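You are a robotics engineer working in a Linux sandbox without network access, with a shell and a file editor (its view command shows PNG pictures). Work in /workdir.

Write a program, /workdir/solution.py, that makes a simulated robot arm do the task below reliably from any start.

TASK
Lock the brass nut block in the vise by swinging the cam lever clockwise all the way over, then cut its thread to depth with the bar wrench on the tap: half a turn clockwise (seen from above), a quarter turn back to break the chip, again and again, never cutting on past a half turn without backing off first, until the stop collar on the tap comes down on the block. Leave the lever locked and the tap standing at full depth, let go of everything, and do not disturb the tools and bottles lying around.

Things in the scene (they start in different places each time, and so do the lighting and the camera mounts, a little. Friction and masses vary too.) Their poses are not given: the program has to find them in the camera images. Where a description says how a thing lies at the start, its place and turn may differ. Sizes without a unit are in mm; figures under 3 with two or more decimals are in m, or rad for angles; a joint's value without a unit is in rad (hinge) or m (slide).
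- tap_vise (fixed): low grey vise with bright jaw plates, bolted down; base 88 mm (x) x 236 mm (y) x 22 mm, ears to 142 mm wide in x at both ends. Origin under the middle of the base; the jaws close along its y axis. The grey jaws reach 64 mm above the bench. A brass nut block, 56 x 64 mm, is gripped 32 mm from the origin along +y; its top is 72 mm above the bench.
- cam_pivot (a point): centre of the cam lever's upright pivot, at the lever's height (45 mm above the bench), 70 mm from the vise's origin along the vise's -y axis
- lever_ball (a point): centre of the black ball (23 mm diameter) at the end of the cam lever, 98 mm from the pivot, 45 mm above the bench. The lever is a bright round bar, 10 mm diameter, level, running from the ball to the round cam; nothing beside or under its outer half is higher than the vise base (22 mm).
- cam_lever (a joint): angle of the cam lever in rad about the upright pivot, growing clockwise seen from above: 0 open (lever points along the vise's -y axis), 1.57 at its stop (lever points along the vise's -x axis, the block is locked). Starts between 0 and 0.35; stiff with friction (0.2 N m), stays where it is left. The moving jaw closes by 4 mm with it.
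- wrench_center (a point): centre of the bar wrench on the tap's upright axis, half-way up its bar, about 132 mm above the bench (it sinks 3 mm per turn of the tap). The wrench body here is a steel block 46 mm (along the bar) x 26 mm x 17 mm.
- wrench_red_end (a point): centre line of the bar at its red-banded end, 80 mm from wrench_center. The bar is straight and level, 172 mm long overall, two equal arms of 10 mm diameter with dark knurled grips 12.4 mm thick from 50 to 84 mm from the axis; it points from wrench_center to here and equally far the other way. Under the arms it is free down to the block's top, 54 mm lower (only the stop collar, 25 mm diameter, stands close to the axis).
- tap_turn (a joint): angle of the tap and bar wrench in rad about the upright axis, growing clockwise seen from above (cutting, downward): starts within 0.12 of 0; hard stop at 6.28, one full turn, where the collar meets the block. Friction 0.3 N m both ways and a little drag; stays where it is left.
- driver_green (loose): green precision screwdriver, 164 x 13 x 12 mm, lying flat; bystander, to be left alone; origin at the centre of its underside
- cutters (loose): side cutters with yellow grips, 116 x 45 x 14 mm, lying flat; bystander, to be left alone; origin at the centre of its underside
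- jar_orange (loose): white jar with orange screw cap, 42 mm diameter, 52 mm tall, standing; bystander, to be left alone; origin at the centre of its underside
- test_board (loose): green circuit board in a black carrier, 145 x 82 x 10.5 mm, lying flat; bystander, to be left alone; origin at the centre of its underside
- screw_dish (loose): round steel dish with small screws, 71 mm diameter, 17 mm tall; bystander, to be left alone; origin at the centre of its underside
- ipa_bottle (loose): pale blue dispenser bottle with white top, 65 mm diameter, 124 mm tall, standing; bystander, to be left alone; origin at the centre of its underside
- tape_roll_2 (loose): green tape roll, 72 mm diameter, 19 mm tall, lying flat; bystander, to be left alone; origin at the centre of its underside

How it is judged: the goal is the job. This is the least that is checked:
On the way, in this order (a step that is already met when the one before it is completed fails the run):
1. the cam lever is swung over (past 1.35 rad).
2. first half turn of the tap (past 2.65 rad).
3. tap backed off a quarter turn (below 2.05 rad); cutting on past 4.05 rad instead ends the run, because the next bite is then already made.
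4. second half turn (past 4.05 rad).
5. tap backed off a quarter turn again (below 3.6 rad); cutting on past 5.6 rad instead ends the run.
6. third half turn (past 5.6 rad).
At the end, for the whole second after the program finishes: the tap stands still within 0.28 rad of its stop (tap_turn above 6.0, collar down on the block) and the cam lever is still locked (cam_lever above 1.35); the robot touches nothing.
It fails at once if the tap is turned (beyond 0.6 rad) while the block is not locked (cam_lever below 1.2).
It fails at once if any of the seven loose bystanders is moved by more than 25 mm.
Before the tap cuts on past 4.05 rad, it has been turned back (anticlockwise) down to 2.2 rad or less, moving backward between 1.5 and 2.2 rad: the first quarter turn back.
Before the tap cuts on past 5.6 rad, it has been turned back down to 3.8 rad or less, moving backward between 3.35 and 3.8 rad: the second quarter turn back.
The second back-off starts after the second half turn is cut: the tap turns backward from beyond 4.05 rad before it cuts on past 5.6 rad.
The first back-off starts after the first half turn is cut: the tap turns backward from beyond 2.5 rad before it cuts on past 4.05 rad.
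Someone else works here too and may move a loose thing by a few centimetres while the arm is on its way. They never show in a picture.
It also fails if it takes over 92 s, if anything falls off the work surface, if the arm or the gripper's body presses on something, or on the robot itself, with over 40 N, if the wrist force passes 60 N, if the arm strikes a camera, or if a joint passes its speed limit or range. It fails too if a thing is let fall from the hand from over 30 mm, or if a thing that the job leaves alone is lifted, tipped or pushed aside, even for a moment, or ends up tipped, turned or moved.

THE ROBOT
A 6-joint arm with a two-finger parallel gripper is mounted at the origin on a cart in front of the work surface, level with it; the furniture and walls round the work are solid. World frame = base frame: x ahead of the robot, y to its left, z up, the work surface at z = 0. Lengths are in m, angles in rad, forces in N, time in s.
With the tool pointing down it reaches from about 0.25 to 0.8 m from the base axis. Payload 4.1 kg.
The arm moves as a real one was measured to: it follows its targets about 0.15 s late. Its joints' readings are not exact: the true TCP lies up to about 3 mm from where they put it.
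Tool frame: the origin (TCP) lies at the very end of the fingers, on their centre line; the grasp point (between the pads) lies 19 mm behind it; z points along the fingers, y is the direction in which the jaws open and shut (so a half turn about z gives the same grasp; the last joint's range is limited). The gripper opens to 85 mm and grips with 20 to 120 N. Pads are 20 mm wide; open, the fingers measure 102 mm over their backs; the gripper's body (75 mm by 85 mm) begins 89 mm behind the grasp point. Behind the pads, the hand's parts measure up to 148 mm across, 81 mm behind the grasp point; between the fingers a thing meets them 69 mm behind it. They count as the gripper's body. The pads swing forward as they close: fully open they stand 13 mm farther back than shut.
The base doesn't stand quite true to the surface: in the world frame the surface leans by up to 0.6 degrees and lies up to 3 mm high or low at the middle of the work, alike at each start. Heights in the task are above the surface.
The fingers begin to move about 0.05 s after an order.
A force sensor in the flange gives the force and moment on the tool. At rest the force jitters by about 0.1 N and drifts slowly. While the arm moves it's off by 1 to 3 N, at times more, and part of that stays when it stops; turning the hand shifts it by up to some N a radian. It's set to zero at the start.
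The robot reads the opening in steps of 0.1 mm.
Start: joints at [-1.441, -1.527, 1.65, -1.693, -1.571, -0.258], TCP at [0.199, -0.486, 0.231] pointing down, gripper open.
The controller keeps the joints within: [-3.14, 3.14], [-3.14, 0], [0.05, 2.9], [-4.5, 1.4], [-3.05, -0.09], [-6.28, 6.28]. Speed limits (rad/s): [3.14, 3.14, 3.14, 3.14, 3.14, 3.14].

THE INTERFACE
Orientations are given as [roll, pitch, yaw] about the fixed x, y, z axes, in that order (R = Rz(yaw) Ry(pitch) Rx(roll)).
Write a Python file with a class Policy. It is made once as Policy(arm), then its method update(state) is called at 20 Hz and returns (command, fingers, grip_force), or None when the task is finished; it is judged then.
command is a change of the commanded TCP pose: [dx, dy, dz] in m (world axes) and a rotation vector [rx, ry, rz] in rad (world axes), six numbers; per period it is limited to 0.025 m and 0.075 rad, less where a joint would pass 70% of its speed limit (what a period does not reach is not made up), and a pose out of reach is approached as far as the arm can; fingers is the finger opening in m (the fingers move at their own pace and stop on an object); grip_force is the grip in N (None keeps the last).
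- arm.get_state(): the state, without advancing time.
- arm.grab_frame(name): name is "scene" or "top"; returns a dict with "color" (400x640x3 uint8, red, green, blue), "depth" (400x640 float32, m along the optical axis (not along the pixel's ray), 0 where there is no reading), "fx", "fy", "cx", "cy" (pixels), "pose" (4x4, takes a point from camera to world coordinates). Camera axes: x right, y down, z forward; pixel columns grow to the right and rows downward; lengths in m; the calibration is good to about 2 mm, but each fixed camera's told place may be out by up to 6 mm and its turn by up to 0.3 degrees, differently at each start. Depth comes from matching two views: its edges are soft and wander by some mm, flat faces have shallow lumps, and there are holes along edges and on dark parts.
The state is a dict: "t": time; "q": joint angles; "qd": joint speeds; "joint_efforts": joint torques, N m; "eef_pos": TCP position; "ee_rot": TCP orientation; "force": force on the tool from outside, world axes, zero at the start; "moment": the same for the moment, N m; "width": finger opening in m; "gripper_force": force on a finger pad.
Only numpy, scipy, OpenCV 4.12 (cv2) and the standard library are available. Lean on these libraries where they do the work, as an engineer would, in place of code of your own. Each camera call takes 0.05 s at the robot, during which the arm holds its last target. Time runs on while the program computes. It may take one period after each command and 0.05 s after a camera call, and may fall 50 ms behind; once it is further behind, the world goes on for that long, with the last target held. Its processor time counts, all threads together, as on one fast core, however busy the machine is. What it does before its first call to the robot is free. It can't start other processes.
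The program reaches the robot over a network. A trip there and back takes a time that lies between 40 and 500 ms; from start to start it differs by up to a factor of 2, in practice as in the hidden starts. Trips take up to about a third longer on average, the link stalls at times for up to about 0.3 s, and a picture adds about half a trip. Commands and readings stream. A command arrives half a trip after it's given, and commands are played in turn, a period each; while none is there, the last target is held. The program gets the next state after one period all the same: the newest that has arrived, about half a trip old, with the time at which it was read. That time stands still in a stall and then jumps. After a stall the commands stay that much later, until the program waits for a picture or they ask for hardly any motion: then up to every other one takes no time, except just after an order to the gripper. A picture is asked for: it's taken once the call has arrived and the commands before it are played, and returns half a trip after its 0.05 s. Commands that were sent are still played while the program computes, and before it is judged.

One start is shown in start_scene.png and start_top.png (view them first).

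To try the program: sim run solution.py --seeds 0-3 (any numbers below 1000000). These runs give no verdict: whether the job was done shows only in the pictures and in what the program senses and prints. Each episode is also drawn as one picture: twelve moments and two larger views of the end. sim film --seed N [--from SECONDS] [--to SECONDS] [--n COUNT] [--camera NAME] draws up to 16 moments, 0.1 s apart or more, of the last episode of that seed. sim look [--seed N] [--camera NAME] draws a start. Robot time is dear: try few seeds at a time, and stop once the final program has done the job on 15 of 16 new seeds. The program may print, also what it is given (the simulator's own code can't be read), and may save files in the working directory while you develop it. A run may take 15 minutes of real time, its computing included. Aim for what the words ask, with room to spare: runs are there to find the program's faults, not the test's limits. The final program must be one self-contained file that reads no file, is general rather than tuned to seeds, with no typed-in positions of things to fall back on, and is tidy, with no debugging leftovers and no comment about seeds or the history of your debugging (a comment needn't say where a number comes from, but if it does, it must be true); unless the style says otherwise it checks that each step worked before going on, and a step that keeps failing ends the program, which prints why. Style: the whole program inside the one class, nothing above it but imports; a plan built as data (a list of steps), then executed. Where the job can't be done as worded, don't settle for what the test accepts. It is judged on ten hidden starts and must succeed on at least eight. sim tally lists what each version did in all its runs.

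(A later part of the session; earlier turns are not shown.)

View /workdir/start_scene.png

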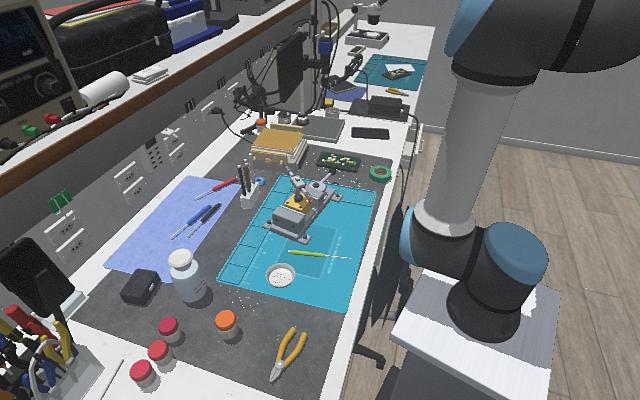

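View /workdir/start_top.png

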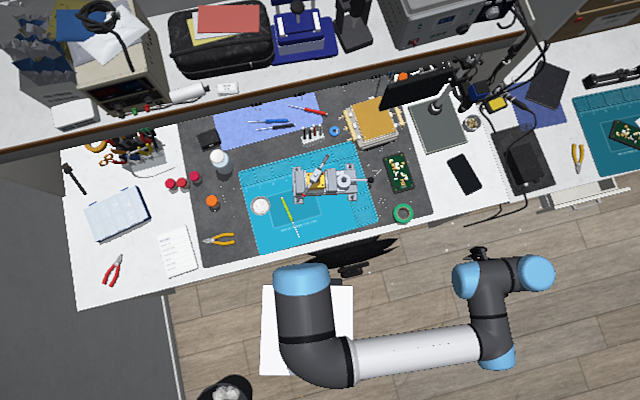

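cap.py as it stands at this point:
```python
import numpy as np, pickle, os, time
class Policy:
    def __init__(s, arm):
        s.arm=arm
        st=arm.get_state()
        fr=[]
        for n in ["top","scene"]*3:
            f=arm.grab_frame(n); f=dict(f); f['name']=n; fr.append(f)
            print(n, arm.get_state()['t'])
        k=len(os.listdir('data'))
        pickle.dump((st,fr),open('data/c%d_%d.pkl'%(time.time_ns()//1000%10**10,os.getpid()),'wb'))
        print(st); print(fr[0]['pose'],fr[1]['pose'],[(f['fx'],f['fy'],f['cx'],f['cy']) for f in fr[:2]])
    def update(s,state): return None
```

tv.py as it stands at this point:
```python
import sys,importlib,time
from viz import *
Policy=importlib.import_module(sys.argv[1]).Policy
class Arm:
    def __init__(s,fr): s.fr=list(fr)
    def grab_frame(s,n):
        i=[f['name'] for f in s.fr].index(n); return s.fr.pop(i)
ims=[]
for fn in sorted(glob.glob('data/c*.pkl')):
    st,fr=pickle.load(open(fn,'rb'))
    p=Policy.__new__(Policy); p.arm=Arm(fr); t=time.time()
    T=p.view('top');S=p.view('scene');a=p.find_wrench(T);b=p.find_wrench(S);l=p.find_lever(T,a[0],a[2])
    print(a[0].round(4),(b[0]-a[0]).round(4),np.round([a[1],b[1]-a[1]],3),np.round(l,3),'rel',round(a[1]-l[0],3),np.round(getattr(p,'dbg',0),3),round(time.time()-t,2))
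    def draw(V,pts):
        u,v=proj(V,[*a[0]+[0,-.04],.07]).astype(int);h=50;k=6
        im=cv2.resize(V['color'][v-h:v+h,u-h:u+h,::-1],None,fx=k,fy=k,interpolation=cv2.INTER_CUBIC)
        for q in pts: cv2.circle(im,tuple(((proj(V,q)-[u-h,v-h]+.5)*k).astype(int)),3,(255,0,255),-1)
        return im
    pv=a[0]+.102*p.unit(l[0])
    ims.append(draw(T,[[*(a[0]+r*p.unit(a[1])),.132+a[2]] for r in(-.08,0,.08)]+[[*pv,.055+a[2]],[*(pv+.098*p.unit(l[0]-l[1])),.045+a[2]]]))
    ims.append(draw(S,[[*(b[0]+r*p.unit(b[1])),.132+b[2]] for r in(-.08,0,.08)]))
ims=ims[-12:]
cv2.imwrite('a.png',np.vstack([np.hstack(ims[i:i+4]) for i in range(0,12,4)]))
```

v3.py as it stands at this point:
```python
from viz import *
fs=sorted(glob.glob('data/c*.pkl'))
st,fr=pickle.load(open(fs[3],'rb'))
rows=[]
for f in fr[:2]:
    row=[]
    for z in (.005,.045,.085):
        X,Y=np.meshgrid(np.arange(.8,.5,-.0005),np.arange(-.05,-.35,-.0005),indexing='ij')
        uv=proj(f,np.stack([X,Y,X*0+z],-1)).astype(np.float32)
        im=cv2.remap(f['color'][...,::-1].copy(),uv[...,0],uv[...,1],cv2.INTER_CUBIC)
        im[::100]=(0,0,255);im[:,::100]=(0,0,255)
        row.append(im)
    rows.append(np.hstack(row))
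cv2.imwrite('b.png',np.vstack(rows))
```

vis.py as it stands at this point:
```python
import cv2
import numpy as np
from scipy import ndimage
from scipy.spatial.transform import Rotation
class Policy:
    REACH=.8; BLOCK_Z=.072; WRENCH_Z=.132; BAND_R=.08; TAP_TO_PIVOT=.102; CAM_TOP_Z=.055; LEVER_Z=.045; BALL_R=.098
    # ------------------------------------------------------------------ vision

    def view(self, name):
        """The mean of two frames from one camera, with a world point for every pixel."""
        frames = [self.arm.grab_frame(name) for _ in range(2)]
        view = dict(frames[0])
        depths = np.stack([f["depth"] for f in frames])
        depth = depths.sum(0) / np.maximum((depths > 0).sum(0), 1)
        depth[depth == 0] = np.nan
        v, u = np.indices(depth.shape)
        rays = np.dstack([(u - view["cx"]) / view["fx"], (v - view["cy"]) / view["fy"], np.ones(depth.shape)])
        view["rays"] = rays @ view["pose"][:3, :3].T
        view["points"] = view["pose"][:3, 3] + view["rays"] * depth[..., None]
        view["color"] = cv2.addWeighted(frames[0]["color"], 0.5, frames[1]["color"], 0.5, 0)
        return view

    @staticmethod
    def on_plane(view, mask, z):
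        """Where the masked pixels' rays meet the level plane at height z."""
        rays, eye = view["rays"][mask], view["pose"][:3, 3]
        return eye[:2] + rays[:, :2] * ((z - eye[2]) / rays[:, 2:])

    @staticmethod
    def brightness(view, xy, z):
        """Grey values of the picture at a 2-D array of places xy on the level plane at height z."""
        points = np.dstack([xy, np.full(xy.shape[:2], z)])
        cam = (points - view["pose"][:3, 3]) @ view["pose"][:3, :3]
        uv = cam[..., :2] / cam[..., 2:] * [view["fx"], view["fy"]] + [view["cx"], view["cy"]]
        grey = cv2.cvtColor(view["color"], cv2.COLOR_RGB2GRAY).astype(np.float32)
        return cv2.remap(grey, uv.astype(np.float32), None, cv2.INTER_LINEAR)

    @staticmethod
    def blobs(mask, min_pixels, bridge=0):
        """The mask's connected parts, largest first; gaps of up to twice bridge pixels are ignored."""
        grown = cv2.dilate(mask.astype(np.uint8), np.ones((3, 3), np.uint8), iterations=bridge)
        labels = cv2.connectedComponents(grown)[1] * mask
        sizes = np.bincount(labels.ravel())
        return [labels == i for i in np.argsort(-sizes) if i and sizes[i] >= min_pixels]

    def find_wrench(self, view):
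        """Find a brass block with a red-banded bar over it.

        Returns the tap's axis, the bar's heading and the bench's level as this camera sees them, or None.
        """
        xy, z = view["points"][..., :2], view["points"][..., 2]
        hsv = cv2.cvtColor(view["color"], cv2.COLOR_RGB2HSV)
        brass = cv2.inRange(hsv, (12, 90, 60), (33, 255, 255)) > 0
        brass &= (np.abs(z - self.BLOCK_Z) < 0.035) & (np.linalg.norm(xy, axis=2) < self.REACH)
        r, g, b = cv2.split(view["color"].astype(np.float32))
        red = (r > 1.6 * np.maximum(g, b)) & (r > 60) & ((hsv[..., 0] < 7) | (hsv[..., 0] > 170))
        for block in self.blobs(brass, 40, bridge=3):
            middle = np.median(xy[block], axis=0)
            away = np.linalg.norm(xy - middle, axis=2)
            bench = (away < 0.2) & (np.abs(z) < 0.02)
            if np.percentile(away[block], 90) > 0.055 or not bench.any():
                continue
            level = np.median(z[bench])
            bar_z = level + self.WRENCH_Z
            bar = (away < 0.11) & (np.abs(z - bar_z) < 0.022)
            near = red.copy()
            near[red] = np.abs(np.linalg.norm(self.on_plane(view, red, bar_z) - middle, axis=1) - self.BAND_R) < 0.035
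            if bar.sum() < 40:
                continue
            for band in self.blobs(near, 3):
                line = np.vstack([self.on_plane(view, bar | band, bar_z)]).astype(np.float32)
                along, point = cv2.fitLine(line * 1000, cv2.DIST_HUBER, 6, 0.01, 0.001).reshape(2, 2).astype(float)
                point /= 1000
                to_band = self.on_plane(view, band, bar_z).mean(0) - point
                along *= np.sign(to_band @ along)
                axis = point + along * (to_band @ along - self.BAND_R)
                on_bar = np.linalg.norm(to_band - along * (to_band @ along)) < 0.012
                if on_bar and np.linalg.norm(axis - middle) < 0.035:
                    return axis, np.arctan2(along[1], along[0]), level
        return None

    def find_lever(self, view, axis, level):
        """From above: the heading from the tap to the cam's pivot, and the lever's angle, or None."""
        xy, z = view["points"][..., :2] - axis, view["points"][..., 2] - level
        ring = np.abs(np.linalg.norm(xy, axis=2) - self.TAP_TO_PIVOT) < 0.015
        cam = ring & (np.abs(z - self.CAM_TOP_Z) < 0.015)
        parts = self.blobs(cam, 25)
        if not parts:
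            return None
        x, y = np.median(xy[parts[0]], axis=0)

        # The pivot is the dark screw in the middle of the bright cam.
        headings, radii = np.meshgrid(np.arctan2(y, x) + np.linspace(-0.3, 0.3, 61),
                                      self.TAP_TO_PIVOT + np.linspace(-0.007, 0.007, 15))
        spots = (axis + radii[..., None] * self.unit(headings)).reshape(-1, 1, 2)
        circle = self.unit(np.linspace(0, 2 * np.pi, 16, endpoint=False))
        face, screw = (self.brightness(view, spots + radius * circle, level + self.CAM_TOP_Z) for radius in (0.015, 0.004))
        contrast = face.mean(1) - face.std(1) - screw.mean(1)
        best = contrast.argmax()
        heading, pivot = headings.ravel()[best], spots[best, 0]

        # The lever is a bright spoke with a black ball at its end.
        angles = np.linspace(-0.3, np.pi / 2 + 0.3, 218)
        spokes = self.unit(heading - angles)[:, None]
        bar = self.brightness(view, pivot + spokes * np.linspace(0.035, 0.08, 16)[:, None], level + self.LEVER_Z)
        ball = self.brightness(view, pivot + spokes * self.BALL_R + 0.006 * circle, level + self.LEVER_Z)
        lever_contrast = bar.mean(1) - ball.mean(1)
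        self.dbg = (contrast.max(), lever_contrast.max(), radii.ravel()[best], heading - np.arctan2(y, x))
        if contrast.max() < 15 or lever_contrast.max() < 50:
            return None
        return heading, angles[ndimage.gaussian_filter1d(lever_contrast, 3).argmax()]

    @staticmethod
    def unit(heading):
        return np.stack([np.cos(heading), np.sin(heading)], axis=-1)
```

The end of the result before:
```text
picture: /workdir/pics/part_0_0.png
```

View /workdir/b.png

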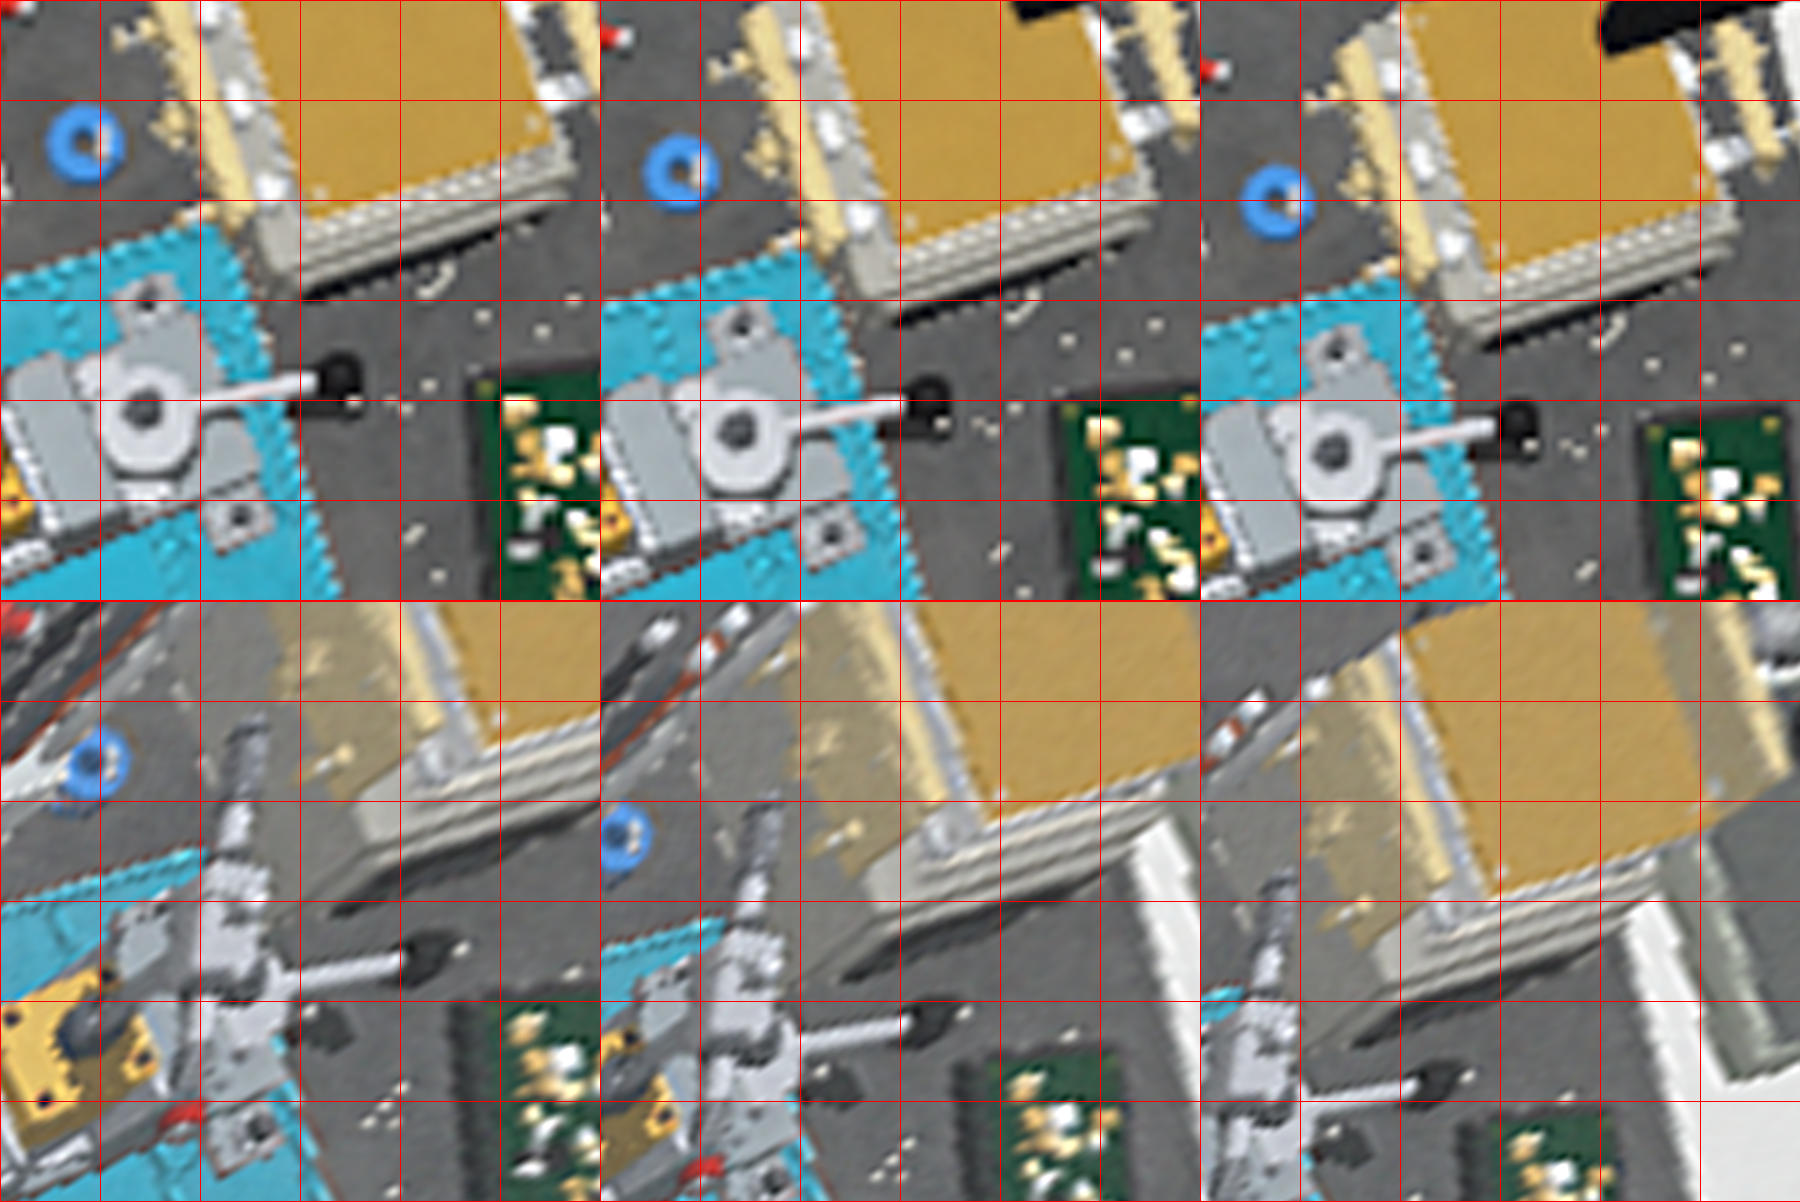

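```bash
cd /workdir; sed -i 's/\["top","scene"\]\*3/["top","scene"]*2/; /print(/d' cap.py; sim run cap.py --seeds 6-19 | tail -1; sed -i "s/,round(time.time()-t,2))/,'grip',((a[0]+b[0])\/2+.102*p.unit(l[0])+.068*p.unit(l[0]-l[1])).round(3))/; s/^ims=\[\]/ims=[];np.set_printoptions(suppress=True)/" tv.py; python3 tv.py vis
```

View /workdir/pics/part_0_0.png

```text
14 run
[0.5129 0.0008] [ 0.0066 -0.0113] [ 2.943 -0.104] [-1.301  0.09 ] rel 4.244 [104.599 168.763   0.105   0.06 ] grip [ 0.556 -0.17 ]
[ 0.5235 -0.051 ] [-0.0069  0.0057] [2.447 0.008] [-1.656  0.19 ] rel 4.102 [120.45  180.238   0.103   0.04 ] grip [ 0.493 -0.215]
[ 0.5204 -0.0276] [0.0015 0.0077] [2.902 0.015] [-1.266  0.14 ] rel 4.168 [127.508 180.422   0.102   0.05 ] grip [ 0.563 -0.188]
[ 0.5428 -0.0243] [-0.009   0.0014] [ 2.982 -0.027] [-1.19  0.18] rel 4.172 [127.172 188.357   0.101  -0.01 ] grip [ 0.59  -0.185]
[ 0.5044 -0.0152] [0.0052 0.005 ] [2.716 0.021] [-1.504  0.12 ] rel 4.219 [159.943 206.611   0.1     0.01 ] grip [ 0.51  -0.182]
[ 0.5298 -0.0227] [ 0.0057 -0.0013] [ 2.525 -0.012] [-1.594  0.1  ] rel 4.119 [137.041 195.867   0.103   0.03 ] grip [ 0.522 -0.193]
[ 0.5433 -0.0108] [ 0.0067 -0.0016] [2.608 0.01 ] [-1.392  0.19 ] rel 4.001 [152.762 172.741   0.103   0.02 ] grip [ 0.564 -0.18 ]
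[ 0.5177 -0.0367] [0.0077 0.0023] [ 3.039 -0.02 ] [-1.214  0.31 ] rel 4.253 [164.605 213.169   0.102   0.01 ] grip [ 0.56  -0.199]
[ 0.4969 -0.0381] [-0.0057  0.0048] [2.511 0.011] [-1.636  0.29 ] rel 4.147 [129.09  168.714   0.101   0.05 ] grip [ 0.464 -0.201]
[ 0.535 -0.056] [-0.0076  0.0053] [2.8  0.07] [-1.236  0.26 ] rel 4.036 [161.67  185.554   0.098   0.06 ] grip [ 0.57  -0.217]
[ 0.489  -0.0385] [ 0.0064 -0.0029] [ 2.438 -0.043] [-1.798  0.22 ] rel 4.236 [ 81.653 178.578   0.104   0.04 ] grip [ 0.44  -0.201]
[ 0.5475 -0.0617] [-0.0016  0.0027] [2.536 0.01 ] [-1.604  0.02 ] rel 4.14 [ 98.547 199.075   0.101   0.02 ] grip [ 0.54 -0.23]
[ 0.5397 -0.08  ] [-0.0031 -0.0009] [ 2.538 -0.03 ] [-1.628  0.11 ] rel 4.166 [167.852 214.304   0.103   0.07 ] grip [ 0.521 -0.249]
[0.5412 0.0145] [-0.004   0.0016] [ 2.676 -0.03 ] [-1.527  0.32 ] rel 4.202 [139.891 180.244   0.1     0.05 ] grip [ 0.525 -0.152]
[ 0.5083 -0.0144] [-0.0005  0.0003] [2.987 0.03 ] [-1.077  0.16 ] rel 4.064 [130.768 197.199   0.101  -0.01 ] grip [ 0.579 -0.168]
[0.5258 0.0081] [-0.0005 -0.0091] [2.488 0.007] [-1.622  0.   ] rel 4.11 [145.014 184.602   0.101   0.06 ] grip [ 0.517 -0.166]
[ 0.5034 -0.0203] [0.0052 0.0084] [ 2.596 -0.033] [-1.534 -0.05 ] rel 4.131 [165.662 201.701   0.102   0.02 ] grip [ 0.516 -0.186]
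[ 0.5321 -0.0632] [0.0066 0.006 ] [ 2.719 -0.017] [-1.497  0.07 ] rel 4.216 [125.447 133.952   0.104   0.03 ] grip [ 0.543 -0.23 ]
[0.5287 0.0035] [-0.0079 -0.0087] [ 2.423 -0.109] [-1.675  0.18 ] rel 4.098 [115.372 192.258   0.104   0.01 ] grip [ 0.495 -0.168]
[0.523  0.0064] [-0.0048 -0.0029] [ 2.527 -0.006] [-1.66  0.24] rel 4.187 [133.493 192.555   0.1     0.02 ] grip [ 0.49  -0.161]
```

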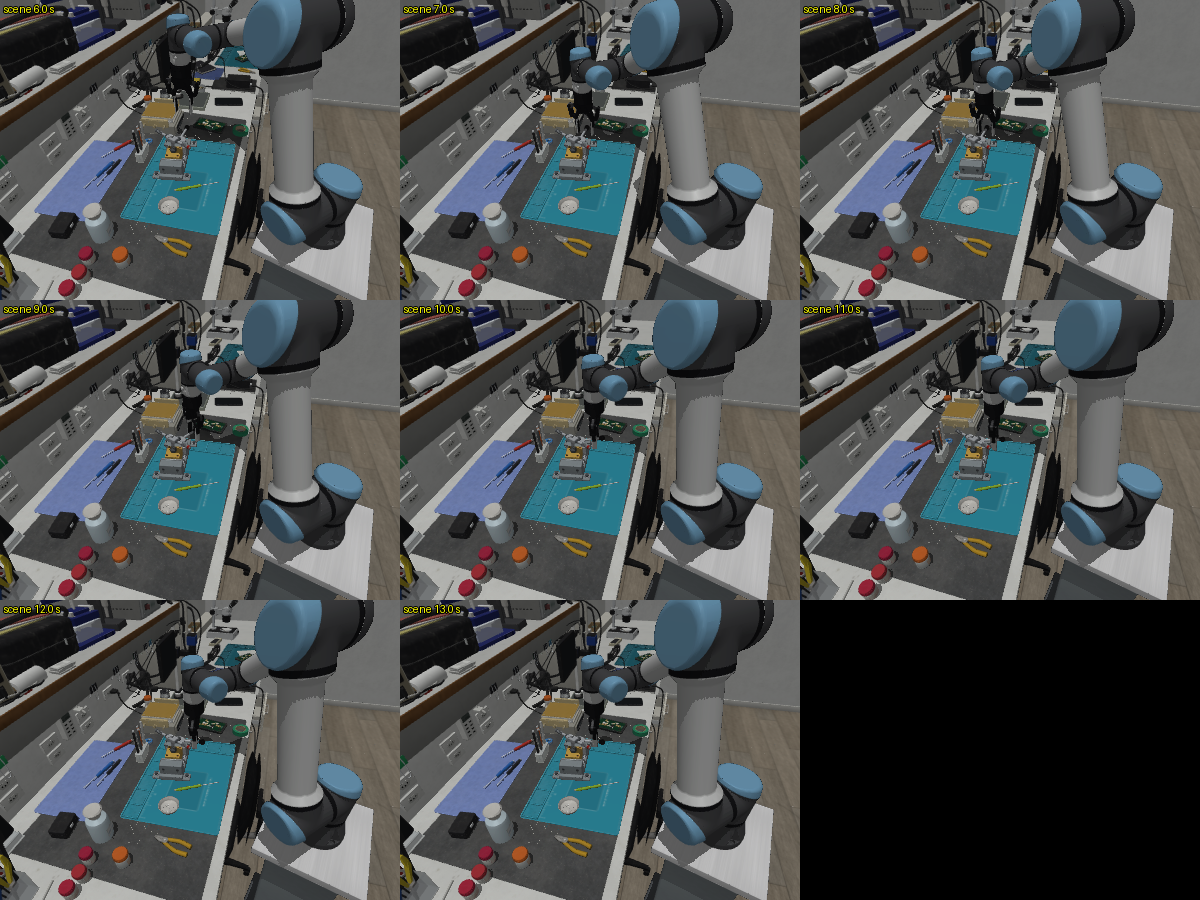

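```bash
cd /workdir; cat > tv2.py <<'E'
import pickle,glob,numpy as np
src=open('vis.py').read()
class Arm:
    def __init__(s,fr): s.fr=list(fr)
    def grab_frame(s,n):
        i=[f['name'] for f in s.fr].index(n); return s.fr.pop(i)
D=[pickle.load(open(fn,'rb'))[1] for fn in sorted(glob.glob('data/c*.pkl'))]
old="            bar = (away < 0.11) & (np.abs(z - bar_z) < 0.022)\n"
for th in (.022,.035):
 for it in (0,1,2,3,5):
  g={}; s=src.replace(old,old.replace('0.022',str(th))+f"            for _ in range({it}): bar |= ndimage.binary_dilation(bar) & np.isnan(z)\n"); exec(s,g); P=g['Policy']; R=[]
  for fr in D:
    p=P.__new__(P);p.arm=Arm(fr);T=p.view('top');S=p.view('scene');a=p.find_wrench(T);b=p.find_wrench(S);l=p.find_lever(T,a[0],a[2])
    R.append([b[1]-a[1],(p.dbg[2]-.102)*1e3,*(b[0]-a[0])*1e3,a[1]-l[0]-4.15,b[1]-l[0]-4.15])
  R=np.array(R);print(th,it,R.mean(0).round(3),R.std(0).round(3),np.abs(R).max(0).round(3))
E
python3 tv2.py
```

```text
0.022 0 [-0.012 -0.1   -0.001  0.617  0.001 -0.012] [0.041 1.7   5.72  5.436 0.068 0.062] [ 0.109  4.     8.961 11.261  0.149  0.162]
0.022 1 [-0.022  0.1   -0.213  0.176  0.005 -0.017] [0.042 1.729 5.77  5.505 0.071 0.062] [ 0.123  4.     8.974 11.612  0.16   0.151]
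0.022 2 [-0.034  0.2   -0.389 -0.275  0.014 -0.02 ] [0.043 1.913 5.807 5.434 0.074 0.062] [ 0.139  4.     9.074 12.274  0.16   0.151]
0.022 3 [-0.045  0.25  -0.52  -0.589  0.024 -0.021] [0.047 1.894 5.834 5.352 0.08  0.064] [ 0.146  4.     9.16  12.522  0.165  0.148]
0.022 5 [-0.05   0.35  -0.548 -0.611  0.029 -0.021] [0.049 2.128 5.797 5.269 0.084 0.065] [ 0.162  5.     9.206 12.096  0.193  0.134]
0.035 0 [-1.000e-03 -2.500e-01  1.490e-01  1.057e+00 -1.100e-02 -1.200e-02] [0.047 1.41  5.78  5.305 0.079 0.064] [ 0.114  2.     8.66  10.552  0.211  0.163]
0.035 1 [-0.01  -0.05   0.021  0.733 -0.005 -0.015] [0.044 1.465 5.796 5.232 0.083 0.065] [ 0.104  3.     8.684 10.932  0.2    0.16 ]
0.035 2 [-0.019  0.    -0.111  0.384  0.003 -0.016] [0.038 1.483 5.82  5.061 0.083 0.068] [ 0.085  3.     8.824 10.425  0.182  0.165]
0.035 3 [-0.026  0.05  -0.201  0.145  0.009 -0.017] [0.036 1.396 5.849 4.973 0.082 0.067] [ 0.093  3.     8.881 10.66   0.165  0.159]
0.035 5 [-0.028  0.1   -0.17   0.14   0.01  -0.018] [0.035 1.446 5.849 5.004 0.08  0.066] [ 0.096  3.     8.974 11.072  0.16   0.141]
```

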